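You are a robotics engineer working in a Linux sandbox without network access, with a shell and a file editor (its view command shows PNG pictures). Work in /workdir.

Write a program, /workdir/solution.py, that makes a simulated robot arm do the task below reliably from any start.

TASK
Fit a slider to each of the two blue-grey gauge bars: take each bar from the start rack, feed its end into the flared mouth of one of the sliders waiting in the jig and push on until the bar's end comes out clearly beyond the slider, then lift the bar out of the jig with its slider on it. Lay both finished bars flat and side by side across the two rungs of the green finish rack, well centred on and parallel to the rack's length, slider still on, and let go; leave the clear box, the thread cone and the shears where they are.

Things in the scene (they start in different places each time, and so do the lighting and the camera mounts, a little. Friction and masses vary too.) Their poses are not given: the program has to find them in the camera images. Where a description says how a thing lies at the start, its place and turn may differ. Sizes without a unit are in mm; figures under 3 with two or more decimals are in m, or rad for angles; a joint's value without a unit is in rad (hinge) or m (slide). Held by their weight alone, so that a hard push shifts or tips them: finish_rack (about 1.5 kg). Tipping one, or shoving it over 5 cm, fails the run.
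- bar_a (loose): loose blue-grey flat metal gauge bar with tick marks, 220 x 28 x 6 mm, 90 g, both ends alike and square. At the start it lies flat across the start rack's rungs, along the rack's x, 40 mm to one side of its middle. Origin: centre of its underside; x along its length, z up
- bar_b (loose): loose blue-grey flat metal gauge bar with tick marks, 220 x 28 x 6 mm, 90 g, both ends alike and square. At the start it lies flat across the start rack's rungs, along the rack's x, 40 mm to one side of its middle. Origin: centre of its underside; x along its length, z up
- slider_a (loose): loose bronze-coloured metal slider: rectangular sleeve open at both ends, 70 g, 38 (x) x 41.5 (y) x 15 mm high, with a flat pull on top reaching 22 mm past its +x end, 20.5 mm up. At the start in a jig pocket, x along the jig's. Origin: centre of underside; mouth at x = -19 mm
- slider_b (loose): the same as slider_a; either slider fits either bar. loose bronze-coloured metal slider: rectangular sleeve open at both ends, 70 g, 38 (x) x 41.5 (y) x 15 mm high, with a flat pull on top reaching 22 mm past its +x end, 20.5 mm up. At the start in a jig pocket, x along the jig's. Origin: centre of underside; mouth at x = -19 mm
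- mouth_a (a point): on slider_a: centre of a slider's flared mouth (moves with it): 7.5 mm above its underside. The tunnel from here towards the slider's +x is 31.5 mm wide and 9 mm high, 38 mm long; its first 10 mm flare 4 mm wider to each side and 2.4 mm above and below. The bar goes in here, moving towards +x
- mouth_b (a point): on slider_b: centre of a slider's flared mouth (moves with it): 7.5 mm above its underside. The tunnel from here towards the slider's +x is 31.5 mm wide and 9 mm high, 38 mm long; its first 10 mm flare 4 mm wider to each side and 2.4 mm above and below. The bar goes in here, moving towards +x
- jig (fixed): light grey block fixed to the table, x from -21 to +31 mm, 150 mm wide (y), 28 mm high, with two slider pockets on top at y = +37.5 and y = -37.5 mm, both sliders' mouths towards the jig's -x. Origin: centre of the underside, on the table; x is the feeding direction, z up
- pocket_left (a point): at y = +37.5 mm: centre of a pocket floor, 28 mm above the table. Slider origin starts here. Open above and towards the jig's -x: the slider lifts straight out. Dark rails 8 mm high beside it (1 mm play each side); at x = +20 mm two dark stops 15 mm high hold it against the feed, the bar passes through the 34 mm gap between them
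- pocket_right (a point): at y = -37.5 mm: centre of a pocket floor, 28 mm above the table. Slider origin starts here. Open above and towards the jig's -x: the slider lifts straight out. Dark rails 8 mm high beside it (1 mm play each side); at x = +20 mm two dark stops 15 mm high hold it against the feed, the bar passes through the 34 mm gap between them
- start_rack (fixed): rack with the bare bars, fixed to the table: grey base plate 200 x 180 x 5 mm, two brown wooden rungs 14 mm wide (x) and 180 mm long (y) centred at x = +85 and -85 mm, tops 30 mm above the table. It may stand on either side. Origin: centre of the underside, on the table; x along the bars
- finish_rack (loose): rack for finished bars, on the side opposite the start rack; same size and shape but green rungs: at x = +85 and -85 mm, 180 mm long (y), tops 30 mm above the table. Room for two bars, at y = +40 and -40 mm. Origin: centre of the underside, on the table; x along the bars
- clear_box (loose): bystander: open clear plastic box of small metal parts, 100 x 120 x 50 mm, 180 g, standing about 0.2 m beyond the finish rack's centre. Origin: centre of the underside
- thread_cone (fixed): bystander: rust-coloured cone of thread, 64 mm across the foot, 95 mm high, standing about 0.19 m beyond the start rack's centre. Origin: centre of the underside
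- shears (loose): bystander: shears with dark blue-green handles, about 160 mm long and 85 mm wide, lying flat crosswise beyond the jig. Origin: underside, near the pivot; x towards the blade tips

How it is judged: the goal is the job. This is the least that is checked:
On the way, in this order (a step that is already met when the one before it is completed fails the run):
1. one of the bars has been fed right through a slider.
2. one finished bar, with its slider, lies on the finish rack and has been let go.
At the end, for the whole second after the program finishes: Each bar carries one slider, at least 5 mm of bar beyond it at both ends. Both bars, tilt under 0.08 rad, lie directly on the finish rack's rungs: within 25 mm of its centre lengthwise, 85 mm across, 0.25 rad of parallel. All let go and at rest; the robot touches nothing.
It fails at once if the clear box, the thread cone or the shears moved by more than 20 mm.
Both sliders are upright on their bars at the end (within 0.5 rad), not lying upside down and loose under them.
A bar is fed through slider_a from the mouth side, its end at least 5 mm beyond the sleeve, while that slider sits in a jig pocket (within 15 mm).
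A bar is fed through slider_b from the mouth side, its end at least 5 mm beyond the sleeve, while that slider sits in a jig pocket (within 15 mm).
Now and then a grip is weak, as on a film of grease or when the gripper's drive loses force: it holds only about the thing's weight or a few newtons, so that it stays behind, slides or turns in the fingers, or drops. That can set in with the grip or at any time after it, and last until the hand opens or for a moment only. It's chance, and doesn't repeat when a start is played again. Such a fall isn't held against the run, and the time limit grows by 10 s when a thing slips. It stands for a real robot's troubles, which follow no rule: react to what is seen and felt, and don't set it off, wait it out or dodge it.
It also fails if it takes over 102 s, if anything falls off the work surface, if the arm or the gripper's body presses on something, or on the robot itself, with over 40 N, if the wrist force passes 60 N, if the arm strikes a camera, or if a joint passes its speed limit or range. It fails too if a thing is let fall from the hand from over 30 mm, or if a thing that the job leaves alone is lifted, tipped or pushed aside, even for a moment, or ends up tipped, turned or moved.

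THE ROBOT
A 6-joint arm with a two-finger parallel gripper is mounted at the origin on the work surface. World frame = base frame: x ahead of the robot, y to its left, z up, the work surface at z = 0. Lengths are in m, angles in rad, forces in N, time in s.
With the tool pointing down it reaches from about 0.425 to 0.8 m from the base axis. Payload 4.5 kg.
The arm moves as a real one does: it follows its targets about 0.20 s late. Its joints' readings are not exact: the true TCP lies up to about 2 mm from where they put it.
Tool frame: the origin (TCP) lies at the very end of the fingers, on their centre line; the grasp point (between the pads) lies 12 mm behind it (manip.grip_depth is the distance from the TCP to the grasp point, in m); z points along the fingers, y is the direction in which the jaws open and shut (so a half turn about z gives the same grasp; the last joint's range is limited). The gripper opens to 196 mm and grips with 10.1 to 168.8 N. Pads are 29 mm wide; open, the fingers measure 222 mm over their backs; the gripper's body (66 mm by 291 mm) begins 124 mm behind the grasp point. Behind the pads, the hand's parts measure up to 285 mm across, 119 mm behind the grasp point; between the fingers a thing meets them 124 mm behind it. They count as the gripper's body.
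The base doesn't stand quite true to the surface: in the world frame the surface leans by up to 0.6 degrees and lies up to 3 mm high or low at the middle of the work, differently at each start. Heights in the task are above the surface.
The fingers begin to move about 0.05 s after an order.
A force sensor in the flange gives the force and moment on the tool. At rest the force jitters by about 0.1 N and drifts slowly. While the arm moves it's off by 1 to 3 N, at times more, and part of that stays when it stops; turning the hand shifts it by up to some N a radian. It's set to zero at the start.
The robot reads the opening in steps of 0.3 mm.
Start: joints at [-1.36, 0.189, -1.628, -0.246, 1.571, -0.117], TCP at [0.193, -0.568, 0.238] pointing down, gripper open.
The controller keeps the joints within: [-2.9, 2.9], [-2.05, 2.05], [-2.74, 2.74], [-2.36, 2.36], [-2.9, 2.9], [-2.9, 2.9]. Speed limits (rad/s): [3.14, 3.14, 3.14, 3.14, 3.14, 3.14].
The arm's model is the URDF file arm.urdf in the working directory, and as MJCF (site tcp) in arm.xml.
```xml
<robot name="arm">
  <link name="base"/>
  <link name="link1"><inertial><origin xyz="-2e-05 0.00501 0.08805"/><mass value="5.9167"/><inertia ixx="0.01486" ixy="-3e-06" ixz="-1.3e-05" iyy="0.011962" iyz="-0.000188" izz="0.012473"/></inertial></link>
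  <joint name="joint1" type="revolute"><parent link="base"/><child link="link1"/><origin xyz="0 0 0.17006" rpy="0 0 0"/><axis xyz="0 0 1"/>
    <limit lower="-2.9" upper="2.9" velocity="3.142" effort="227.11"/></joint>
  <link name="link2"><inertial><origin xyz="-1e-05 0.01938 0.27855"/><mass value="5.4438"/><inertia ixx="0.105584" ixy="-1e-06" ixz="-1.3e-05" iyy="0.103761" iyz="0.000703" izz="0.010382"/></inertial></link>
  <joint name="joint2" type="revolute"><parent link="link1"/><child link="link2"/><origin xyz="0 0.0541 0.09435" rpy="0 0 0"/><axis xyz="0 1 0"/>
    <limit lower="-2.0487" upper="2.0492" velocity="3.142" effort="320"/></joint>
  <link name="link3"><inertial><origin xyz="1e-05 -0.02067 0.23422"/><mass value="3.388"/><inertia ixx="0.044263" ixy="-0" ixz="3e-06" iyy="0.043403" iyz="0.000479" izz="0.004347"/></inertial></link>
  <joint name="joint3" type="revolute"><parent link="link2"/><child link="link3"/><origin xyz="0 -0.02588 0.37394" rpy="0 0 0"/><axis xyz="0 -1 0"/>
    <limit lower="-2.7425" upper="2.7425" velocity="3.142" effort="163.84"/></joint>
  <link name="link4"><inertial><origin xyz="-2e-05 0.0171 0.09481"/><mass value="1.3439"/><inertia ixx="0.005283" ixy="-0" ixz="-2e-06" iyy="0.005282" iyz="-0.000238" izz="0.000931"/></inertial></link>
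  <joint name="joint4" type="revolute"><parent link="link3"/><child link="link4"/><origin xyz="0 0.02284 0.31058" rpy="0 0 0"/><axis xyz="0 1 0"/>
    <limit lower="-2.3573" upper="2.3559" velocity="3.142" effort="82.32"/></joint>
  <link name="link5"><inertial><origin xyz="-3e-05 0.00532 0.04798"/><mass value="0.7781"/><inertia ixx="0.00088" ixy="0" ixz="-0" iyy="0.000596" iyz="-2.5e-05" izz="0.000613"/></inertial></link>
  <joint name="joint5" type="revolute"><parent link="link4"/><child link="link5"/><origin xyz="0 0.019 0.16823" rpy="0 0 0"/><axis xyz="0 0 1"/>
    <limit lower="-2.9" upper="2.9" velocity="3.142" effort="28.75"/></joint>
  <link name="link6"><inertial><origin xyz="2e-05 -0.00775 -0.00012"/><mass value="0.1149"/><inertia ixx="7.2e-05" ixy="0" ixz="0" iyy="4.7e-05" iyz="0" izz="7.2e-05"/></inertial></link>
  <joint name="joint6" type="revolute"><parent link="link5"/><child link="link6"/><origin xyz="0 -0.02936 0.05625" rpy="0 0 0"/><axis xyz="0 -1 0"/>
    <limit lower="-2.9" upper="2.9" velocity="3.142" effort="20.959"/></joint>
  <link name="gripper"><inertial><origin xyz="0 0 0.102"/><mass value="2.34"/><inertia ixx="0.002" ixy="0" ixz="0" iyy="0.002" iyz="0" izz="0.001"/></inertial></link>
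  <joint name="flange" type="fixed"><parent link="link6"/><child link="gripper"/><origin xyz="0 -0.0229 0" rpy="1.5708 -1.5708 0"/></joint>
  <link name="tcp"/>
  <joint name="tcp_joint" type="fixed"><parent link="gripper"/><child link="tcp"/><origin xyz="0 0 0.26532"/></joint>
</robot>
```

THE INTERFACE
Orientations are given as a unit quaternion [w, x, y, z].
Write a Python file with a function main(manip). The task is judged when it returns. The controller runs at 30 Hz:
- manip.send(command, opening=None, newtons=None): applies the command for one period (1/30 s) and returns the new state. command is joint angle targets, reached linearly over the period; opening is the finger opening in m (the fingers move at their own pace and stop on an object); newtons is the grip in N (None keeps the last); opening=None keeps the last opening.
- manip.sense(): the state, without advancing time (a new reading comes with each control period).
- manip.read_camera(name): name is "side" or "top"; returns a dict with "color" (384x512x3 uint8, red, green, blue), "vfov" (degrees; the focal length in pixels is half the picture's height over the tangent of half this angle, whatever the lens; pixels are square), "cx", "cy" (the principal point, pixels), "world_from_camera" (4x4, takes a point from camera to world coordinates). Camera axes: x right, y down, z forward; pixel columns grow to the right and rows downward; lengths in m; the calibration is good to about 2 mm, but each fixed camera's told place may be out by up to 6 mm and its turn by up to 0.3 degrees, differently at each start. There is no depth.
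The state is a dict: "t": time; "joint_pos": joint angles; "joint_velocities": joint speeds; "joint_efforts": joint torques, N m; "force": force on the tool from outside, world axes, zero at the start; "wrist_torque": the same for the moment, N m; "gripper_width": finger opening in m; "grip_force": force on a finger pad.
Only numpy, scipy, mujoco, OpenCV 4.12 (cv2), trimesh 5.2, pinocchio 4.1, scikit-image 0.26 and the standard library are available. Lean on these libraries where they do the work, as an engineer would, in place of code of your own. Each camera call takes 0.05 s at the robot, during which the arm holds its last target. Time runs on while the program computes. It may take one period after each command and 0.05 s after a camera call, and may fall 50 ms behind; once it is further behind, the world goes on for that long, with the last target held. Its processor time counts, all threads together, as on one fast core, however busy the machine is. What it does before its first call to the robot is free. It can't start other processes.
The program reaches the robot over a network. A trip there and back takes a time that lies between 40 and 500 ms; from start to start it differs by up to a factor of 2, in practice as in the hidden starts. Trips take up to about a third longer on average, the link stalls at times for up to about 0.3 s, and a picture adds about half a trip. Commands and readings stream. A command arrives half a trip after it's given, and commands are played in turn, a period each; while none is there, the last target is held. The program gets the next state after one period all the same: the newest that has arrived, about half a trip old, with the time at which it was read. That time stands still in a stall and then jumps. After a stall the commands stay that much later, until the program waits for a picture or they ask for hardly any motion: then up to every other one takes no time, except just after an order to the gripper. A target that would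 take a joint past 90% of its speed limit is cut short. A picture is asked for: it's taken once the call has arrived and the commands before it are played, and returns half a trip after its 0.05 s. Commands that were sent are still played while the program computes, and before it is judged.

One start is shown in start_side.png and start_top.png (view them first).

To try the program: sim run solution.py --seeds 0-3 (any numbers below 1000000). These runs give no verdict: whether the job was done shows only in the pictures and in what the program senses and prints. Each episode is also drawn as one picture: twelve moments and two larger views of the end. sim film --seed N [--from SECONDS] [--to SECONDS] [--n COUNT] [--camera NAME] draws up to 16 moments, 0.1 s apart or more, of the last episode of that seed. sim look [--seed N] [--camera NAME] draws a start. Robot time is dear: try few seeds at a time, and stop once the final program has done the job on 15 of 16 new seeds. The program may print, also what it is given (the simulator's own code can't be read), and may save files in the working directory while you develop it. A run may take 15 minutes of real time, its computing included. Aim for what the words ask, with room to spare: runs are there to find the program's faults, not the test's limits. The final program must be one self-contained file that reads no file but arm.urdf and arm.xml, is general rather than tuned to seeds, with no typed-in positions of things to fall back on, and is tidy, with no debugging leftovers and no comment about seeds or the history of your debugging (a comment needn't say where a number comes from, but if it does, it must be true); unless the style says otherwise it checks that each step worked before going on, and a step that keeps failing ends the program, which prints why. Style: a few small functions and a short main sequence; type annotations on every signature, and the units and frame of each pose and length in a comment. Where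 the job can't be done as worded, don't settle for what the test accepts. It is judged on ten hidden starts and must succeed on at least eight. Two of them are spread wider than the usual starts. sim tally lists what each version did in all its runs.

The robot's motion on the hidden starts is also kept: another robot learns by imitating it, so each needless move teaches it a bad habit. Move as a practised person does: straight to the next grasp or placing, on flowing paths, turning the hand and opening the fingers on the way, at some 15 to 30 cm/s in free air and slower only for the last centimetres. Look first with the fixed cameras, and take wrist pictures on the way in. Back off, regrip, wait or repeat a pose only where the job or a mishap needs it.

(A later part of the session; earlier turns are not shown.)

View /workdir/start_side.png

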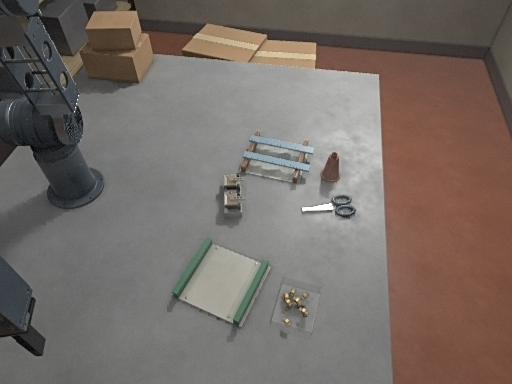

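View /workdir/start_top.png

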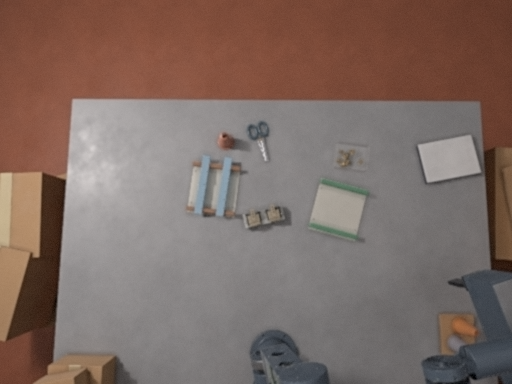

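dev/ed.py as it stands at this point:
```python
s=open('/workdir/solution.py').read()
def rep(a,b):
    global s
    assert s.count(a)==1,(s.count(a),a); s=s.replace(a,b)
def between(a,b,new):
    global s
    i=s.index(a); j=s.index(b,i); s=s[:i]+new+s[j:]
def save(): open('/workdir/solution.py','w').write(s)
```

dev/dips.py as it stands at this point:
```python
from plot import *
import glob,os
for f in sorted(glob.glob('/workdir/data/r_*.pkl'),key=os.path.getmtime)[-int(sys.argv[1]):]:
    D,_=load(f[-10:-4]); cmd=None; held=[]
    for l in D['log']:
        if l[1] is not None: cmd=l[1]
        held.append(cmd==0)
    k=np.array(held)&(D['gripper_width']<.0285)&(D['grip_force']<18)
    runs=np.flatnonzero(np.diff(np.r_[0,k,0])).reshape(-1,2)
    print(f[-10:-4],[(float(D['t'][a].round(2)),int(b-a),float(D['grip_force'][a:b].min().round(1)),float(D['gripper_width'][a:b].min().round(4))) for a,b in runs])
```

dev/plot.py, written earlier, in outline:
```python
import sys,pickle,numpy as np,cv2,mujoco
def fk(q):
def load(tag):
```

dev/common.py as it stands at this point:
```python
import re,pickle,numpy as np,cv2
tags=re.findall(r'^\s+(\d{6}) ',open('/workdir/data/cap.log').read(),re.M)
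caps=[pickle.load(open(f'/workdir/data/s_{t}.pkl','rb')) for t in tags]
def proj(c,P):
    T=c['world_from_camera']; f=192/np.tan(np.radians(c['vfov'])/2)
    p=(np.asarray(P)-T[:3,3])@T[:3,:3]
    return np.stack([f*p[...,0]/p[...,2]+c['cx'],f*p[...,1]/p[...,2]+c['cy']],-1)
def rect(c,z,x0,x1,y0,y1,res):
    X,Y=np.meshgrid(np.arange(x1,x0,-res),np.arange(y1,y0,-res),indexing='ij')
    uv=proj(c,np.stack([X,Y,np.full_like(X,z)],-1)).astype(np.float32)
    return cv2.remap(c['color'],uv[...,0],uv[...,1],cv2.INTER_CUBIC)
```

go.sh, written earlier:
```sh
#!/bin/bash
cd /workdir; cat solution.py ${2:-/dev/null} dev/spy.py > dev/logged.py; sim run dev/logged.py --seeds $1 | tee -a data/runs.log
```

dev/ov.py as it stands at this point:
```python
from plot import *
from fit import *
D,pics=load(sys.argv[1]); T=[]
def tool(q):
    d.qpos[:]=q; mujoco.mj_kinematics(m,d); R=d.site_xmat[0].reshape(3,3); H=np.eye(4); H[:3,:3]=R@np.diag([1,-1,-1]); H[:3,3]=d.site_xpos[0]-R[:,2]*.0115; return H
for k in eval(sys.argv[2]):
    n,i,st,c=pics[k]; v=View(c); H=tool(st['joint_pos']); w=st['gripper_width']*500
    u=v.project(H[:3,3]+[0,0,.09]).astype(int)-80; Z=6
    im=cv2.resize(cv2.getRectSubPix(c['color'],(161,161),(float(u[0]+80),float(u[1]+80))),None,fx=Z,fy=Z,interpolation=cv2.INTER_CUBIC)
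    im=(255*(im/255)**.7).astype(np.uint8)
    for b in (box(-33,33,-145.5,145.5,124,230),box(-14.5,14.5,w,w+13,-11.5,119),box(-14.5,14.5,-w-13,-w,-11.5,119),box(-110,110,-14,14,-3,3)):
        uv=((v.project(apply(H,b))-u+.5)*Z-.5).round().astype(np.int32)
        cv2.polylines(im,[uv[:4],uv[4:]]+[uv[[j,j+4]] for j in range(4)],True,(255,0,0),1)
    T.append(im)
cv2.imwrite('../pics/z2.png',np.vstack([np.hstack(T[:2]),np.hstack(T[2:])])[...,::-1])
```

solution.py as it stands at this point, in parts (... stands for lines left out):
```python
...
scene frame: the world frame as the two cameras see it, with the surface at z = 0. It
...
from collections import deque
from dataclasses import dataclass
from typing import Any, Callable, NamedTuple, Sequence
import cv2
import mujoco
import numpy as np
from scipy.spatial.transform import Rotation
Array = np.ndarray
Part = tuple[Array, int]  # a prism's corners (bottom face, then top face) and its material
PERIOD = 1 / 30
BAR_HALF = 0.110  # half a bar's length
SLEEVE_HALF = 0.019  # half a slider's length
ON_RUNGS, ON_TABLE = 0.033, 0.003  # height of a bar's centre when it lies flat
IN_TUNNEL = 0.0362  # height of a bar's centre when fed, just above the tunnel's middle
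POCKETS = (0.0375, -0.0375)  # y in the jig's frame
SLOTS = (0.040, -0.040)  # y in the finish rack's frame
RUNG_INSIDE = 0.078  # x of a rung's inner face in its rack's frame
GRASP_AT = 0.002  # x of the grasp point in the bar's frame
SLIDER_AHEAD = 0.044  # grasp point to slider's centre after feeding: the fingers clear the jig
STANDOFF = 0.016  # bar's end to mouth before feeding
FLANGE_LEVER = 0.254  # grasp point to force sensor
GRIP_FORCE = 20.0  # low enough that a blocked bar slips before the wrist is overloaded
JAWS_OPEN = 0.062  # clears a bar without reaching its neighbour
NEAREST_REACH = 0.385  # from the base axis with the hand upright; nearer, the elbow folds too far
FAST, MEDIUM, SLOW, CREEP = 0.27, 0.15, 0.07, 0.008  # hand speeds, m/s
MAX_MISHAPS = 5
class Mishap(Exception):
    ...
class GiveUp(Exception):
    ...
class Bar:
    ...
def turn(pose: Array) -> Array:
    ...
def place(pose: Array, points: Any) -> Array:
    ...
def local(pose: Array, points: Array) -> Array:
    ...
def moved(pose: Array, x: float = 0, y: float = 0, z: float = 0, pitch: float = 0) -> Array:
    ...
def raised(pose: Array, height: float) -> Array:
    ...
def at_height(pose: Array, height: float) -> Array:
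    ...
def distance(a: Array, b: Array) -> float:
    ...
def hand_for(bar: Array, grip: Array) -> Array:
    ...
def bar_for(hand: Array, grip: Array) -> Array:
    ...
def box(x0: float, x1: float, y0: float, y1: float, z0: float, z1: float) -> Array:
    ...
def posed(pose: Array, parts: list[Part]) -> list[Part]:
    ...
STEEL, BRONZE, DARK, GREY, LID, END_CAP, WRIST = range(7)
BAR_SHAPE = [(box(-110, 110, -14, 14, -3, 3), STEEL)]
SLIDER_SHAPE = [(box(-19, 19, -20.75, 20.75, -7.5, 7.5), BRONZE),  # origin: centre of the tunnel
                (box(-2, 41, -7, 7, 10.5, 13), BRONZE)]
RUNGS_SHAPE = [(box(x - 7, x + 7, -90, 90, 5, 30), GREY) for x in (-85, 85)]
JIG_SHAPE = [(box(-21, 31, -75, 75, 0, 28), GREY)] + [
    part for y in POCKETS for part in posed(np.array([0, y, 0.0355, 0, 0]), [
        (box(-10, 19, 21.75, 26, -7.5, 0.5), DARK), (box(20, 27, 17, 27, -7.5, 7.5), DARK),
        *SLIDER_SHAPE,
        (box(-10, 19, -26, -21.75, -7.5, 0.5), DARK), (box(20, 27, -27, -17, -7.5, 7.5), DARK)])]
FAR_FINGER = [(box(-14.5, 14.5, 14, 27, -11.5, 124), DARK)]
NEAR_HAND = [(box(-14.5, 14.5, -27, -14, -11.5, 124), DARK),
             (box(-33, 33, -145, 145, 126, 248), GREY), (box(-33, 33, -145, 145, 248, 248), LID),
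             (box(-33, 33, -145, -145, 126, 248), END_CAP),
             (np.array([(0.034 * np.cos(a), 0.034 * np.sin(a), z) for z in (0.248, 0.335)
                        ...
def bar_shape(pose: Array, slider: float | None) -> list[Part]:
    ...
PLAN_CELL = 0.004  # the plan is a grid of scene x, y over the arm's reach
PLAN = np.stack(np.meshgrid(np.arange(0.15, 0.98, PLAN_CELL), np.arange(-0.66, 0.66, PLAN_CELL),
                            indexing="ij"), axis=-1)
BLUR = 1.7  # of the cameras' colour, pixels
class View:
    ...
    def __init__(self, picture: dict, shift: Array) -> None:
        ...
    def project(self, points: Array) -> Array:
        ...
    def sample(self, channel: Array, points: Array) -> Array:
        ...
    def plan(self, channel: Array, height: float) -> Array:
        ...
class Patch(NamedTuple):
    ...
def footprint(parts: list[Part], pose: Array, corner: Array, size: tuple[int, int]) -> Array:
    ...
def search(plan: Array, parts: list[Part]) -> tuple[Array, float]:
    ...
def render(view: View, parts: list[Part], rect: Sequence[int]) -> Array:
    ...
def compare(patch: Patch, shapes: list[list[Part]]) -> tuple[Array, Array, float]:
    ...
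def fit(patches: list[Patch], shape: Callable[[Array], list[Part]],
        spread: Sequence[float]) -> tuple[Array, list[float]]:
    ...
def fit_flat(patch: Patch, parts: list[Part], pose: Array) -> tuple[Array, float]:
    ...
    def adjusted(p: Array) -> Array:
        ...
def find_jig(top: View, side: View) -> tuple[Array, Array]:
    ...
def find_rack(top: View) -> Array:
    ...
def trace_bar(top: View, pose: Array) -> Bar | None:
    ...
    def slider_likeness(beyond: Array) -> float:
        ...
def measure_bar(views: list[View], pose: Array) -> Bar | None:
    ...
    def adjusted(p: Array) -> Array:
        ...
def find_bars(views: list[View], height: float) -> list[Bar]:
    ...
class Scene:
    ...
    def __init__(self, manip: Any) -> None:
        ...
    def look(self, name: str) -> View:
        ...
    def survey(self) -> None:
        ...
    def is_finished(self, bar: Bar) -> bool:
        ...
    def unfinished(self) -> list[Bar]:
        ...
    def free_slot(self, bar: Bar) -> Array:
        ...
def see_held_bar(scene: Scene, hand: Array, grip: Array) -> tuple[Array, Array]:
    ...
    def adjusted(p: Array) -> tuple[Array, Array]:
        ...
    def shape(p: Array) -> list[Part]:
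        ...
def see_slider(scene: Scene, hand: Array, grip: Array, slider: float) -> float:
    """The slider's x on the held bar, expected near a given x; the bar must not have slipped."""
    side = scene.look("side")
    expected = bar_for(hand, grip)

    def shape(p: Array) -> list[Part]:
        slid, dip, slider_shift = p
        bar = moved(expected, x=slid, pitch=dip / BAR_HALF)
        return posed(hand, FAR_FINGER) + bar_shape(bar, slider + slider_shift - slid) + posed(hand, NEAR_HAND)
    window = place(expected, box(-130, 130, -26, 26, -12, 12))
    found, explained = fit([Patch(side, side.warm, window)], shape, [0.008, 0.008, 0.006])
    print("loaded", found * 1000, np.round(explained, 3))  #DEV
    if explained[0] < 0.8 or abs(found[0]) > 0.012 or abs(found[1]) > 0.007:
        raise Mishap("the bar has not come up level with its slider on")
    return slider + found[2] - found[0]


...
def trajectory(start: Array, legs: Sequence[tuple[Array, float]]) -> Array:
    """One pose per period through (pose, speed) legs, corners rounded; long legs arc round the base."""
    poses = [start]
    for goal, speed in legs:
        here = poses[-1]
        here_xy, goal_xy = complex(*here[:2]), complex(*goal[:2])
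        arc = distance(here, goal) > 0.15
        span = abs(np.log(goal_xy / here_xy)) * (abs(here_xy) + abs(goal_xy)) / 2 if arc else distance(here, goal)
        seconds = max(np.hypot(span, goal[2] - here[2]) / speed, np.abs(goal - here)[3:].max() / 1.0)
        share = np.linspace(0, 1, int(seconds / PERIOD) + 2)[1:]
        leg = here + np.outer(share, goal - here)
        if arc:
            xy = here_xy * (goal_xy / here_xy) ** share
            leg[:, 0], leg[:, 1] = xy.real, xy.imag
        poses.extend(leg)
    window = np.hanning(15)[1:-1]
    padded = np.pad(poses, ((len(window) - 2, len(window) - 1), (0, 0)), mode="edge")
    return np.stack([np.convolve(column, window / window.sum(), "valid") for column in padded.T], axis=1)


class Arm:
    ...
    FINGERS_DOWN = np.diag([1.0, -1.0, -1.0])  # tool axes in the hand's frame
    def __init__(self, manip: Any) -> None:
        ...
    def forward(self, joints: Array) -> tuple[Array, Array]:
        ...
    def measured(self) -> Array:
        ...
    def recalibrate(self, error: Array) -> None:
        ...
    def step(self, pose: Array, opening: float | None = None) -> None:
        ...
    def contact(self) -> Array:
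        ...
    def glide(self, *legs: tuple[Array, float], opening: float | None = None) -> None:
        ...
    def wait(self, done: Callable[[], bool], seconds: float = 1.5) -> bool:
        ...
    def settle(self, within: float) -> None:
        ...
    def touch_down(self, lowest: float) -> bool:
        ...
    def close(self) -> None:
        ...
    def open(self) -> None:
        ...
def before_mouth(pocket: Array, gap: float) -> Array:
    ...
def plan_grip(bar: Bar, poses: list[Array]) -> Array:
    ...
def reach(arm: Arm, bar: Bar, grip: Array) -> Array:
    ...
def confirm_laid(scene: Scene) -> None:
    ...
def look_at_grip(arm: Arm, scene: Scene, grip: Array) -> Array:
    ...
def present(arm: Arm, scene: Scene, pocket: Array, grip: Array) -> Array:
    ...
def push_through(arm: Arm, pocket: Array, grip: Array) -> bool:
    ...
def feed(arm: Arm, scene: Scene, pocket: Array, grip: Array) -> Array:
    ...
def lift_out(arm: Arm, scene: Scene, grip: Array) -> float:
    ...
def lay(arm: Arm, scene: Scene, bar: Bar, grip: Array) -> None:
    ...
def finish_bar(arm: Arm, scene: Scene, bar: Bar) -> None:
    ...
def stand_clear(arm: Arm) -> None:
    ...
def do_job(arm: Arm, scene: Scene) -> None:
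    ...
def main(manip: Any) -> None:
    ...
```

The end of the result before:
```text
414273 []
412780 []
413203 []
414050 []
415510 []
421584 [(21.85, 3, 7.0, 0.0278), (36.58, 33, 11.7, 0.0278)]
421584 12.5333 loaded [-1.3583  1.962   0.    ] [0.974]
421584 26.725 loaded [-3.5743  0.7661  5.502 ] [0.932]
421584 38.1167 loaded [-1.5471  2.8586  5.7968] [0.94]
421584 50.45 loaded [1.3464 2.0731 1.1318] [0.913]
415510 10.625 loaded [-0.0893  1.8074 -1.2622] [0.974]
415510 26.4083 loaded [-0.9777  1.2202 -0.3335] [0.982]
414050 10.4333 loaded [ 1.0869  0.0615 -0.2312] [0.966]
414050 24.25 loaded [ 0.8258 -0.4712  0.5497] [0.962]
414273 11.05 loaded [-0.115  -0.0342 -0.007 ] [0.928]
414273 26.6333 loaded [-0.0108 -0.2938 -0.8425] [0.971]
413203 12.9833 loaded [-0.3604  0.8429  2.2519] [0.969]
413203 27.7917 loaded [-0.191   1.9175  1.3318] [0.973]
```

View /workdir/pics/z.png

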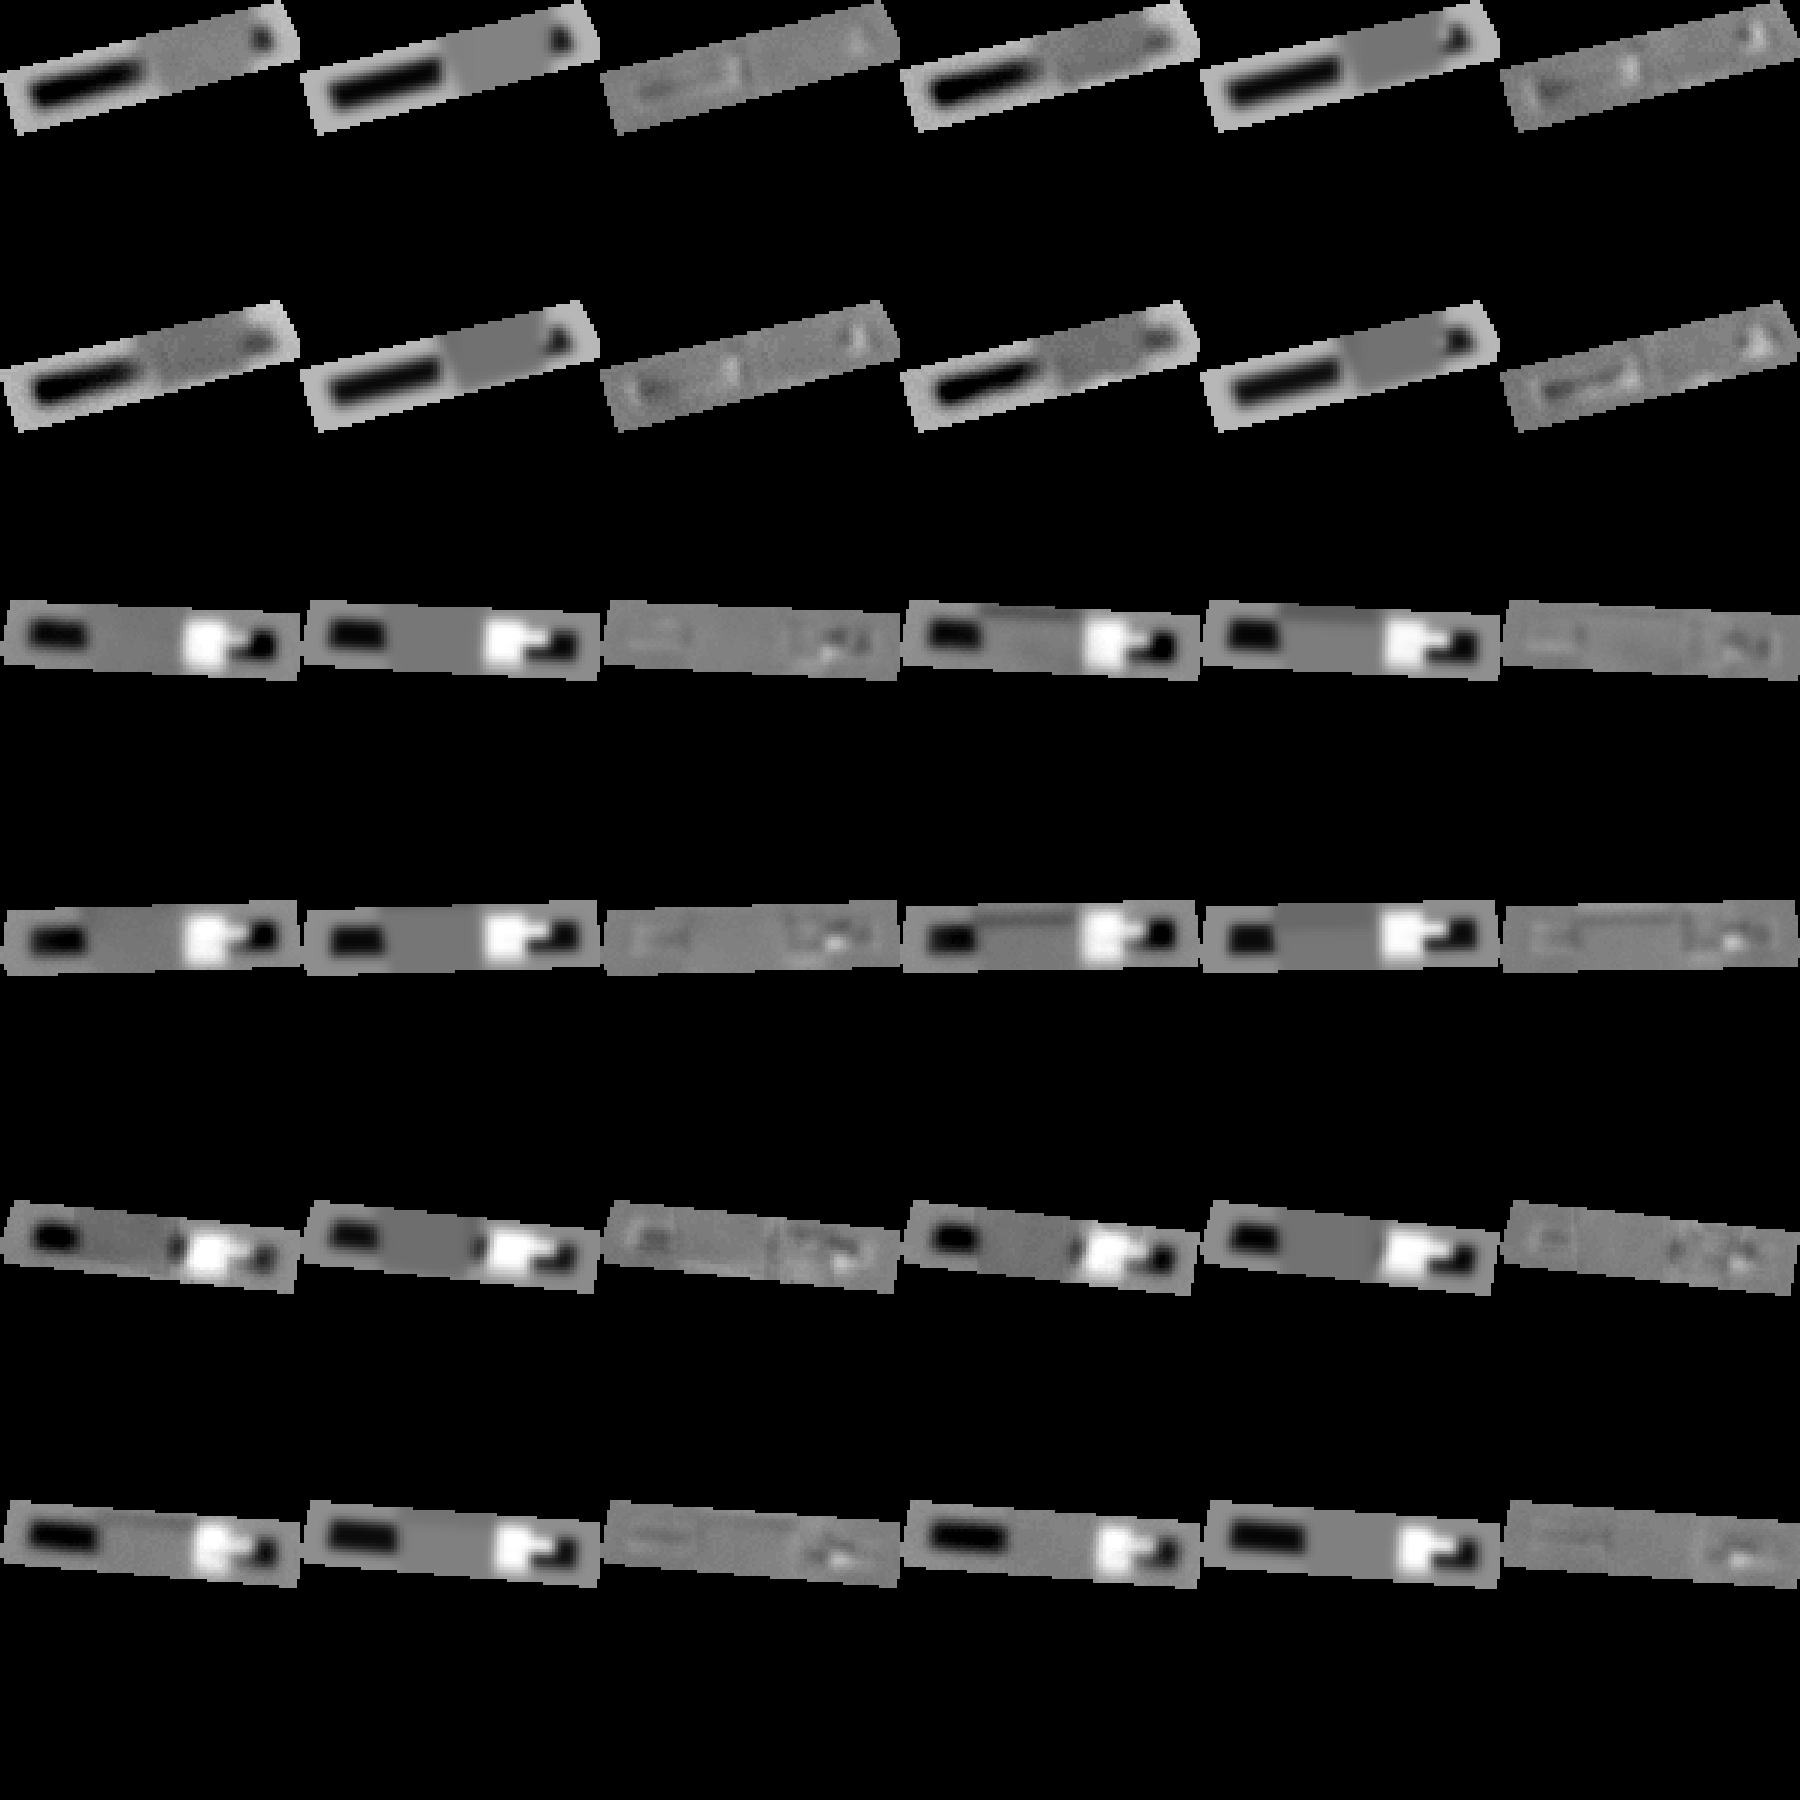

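```bash
cd /workdir/dev; python - <<'E'
from ed import *
rep("slid, dip, slider_shift = p","slid, dip = p"); rep("slider + slider_shift - slid","slider - slid"); rep("[0.008, 0.008, 0.006])","[0.008, 0.008])")
rep("return slider + found[2] - found[0]","return slider - found[0]")
rep("    window = np.hanning(15)[1:-1]\n","    window = np.hanning(21 if distance(start, poses[-1]) > 0.15 else 13)[1:-1]\n")
save()
E
cd ..; dev/go.sh 6-11 | cut -c1-260; cd dev; python dips.py 6
```

```text
seed 6: ran (39.86 s, 0.39 s of it while the program computed)
  peaks (forces smoothed over 0.04 s; joint_speed as a share of its limit): {'wrist_N': 18.4, 'joint_speed': 0.22}
  printed:
    6.3 s: the bar has slipped out of the fingers
    survey [(array([ 0.5246,  0.3008,  0.033 , -0.0913,  0.    ]), array([0.0311, 0.5427, 0.033 ]), None), (array([ 0.4994,  0.2242,  0.033 , -0.0794,  0.    ]), array([0.0134, 0.464 , 0.033 ]), None)] 2
    held [-2.8929  2.0271  0.6897  6.393   3.9069  0.131 ] [0.926 0.877 0.983]
    give [0. 0. 0.]
    loaded [ 3.1258 -0.5561] [0.958]
    touch 0.45483096166547277
    laid (array([ 0.0017, -0.0418,  0.033 ]), np.float64(0.05199999999999999))
    held [-3.2289 -0.0189  1.307   3.6509  2.7785 -0.036 ] [0.946 0.879 0.96 ]
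    give [0. 0. 0.]
    loaded [3.617  2.2882] [0.939]
    touch 1.00906740820653
    survey [(array([ 0.4406, -0.2776,  0.033 , -0.0864,  0.    ]), array([ 0.0033, -0.0411,  0.033 ]), np.float64(0.05299999999999999)), (array([ 0.4473, -0.1977,  0.033 , -0.0984,  0.    ]), array([0.0023, 0.0391, 0.033 ]), np.float64(0.05099999999999999))] 0
    Both bars lie on the finish rack with their sliders on.
    log 450961
seed 7: ran (33.3 s, 0.39 s of it while the program computed)
  peaks (forces smoothed over 0.04 s; joint_speed as a share of its limit): {'wrist_N': 22.78, 'joint_speed': 0.2}
  printed:
    held [-0.4495  0.5241 -1.1354 -1.1821  5.6424  0.3857] [0.992 0.934 0.988]
    give [0. 0. 0.]
    loaded [0.1403 0.2078] [0.955]
    touch 3.490708765808516
    laid (array([0.0012, 0.0408, 0.033 ]), np.float64(0.04600000000000001))
    held [-0.2088  0.5456 -2.3356  0.6027  4.2336  0.4676] [0.991 0.932 0.987]
    give [0. 0. 0.]
    loaded [-0.6777 -1.4001] [0.949]
    touch 2.220748329558521
    survey [(array([0.4893, 0.3283, 0.033 , 0.2062, 0.    ]), array([0.0009, 0.0402, 0.033 ]), np.float64(0.047000000000000014)), (array([0.5033, 0.2487, 0.033 , 0.2095, 0.    ]), array([-0.0012, -0.0405,  0.033 ]), np.float64(0.049000000000000016))] 0
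    Both bars lie on the finish rack with their sliders on.
    log 394110
seed 8: ran (35.82 s, 0.44 s of it while the program computed)
  peaks (forces smoothed over 0.04 s; joint_speed as a share of its limit): {'wrist_N': 11.58, 'joint_speed': 0.19}
  printed:
    held [ 0.1959 -3.8227 -0.2206  2.1789  7.6197  0.628 ] [0.955 0.839 0.98 ]
    give [0. 0. 0.]
    loaded [3.3027 1.9679] [0.938]
    touch 2.667712567734081
    laid (array([ 0.0006, -0.0397,  0.033 ]), np.float64(0.048000000000000015))
    held [ 0.3299  0.3408 -0.5703 -0.5402  5.0168  0.453 ] [0.976 0.856 0.984]
    give [0. 0. 0.]
    loaded [ 2.4408 -0.3148] [0.968]
    touch -0.3490471584540016
    survey [(array([ 0.5546, -0.2542,  0.033 , -0.0715,  0.    ]), array([0.0014, 0.0394, 0.033 ]), np.float64(0.047000000000000014)), (array([ 0.5478, -0.3325,  0.033 , -0.0812,  0.    ]), array([ 0.0009, -0.0392,  0.033 ]), np.float64(0.049000000000000016))]
    Both bars lie on the finish rack with their sliders on.
    log 440678
seed 9: ran (33.18 s, 0.37 s of it while the program computed)
  peaks (forces smoothed over 0.04 s; joint_speed as a share of its limit): {'wrist_N': 9.58, 'joint_speed': 0.25}
  printed:
    held [-1.1114  2.9347  0.1944  1.9031 -1.9021 -0.0733] [0.991 0.772 0.99 ]
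    give [0. 0. 0.]
    loaded [-1.008   1.0379] [0.953]
    touch -2.008325113654213
    laid (array([0.001 , 0.0383, 0.033 ]), np.float64(0.04999999999999999))
    held [-0.1199  0.3897  0.2086  0.4082 -0.7588 -0.1954] [0.989 0.845 0.992]
    give [0. 0. 0.]
    loaded [-0.8404  6.3225] [0.947]
    touch 1.3320236122022906
    survey [(array([0.5829, 0.3854, 0.033 , 0.2632, 0.    ]), array([-0.0003,  0.038 ,  0.033 ]), np.float64(0.05099999999999999)), (array([0.6021, 0.3084, 0.033 , 0.2808, 0.    ]), array([-0.0011, -0.0413,  0.033 ]), np.float64(0.049000000000000016))] 0
    Both bars lie on the finish rack with their sliders on.
    log 423706
seed 10: ran (36.63 s, 0.44 s of it while the program computed)
  peaks (forces smoothed over 0.04 s; joint_speed as a share of its limit): {'wrist_N': 13.77, 'joint_speed': 0.25}
  printed:
    held [ 0.4156  6.0815 -0.376  -0.5984  0.1918  0.1851] [0.982 0.853 0.989]
    give [0. 0. 0.]
    loaded [2.4755 0.3442] [0.934]
    touch -1.898406343763828
    laid (array([ 0.0015, -0.039 ,  0.033 ]), np.float64(0.04600000000000001))
    held [ 0.6087 -0.0134  0.0485 -0.5975  1.9438  0.1167] [0.973 0.855 0.975]
    give [0. 0. 0.]
    loaded [1.5233 0.4136] [0.951]
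    touch -1.5063791445039734
    survey [(array([ 0.4392, -0.2181,  0.033 ,  0.2016,  0.    ]), array([-0.0028,  0.0391,  0.033 ]), np.float64(0.04999999999999999)), (array([ 0.4564, -0.2959,  0.033 ,  0.2024,  0.    ]), array([-0.0016, -0.0405,  0.033 ]), np.float64(0.048000000000000015)
    Both bars lie on the finish rack with their sliders on.
    log 450299
seed 11: stopped at 14.95 s: the force at the wrist passed 60 N (14.95 s, 0.42 s of it while the program computed)
  peaks (forces smoothed over 0.04 s; joint_speed as a share of its limit): {'wrist_N': 60.54, 'joint_speed': 0.32}
  printed:
    held [ 3.2126 -0.7942  1.3742 -4.9745  9.0569  0.3919] [0.992 0.926 0.991]
    blocked [-17.1102  -1.5171   9.303 ] -2.445989965978077 [-0.1168 -0.0065  0.0011]
    held [-11.6798  -2.9672   0.2093  12.5426   5.7829   0.1856] [0.621 0.913 0.585]
    log 405292
seed 6 drawn, picture: /workdir/pics/film_26_6.png
seed 7 drawn, picture: /workdir/pics/film_26_7.png
seed 8 drawn, picture: /workdir/pics/film_26_8.png
seed 9 drawn, picture: /workdir/pics/film_26_9.png
seed 10 drawn, picture: /workdir/pics/film_26_10.png
seed 11 drawn, picture: /workdir/pics/film_26_11.png
6 run
394110 []
440678 [(10.37, 4, 10.3, 0.0278)]
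423706 []
450961 [(5.85, 16, 0.0, 0.0207)]
405292 []
450299 []
```

```bash
cd /workdir/dev; python plot.py 405292 4 15; python - <<'E'
from plot import *
from common import proj
D,pics=load('405292'); T=[]
for n,i,st,c in pics[2:6]:
    u,v=proj(c,[.46,-.14,.035]).astype(int); T.append(cv2.resize(cv2.getRectSubPix(c['color'],(90,90),(float(u),float(v))),None,fx=5,fy=5,interpolation=cv2.INTER_CUBIC)); cv2.putText(T[-1],str(st['t']),(5,20),0,.7,(255,255,0))
cv2.imwrite('../pics/z2.png',np.hstack(T)[...,::-1])
E
cd ..; sim film --seed 11 --from 9 --to 15 --n 12
```

View /workdir/pics/z.png

View /workdir/pics/z2.png

```text
picture: /workdir/pics/part_0_11.png
```

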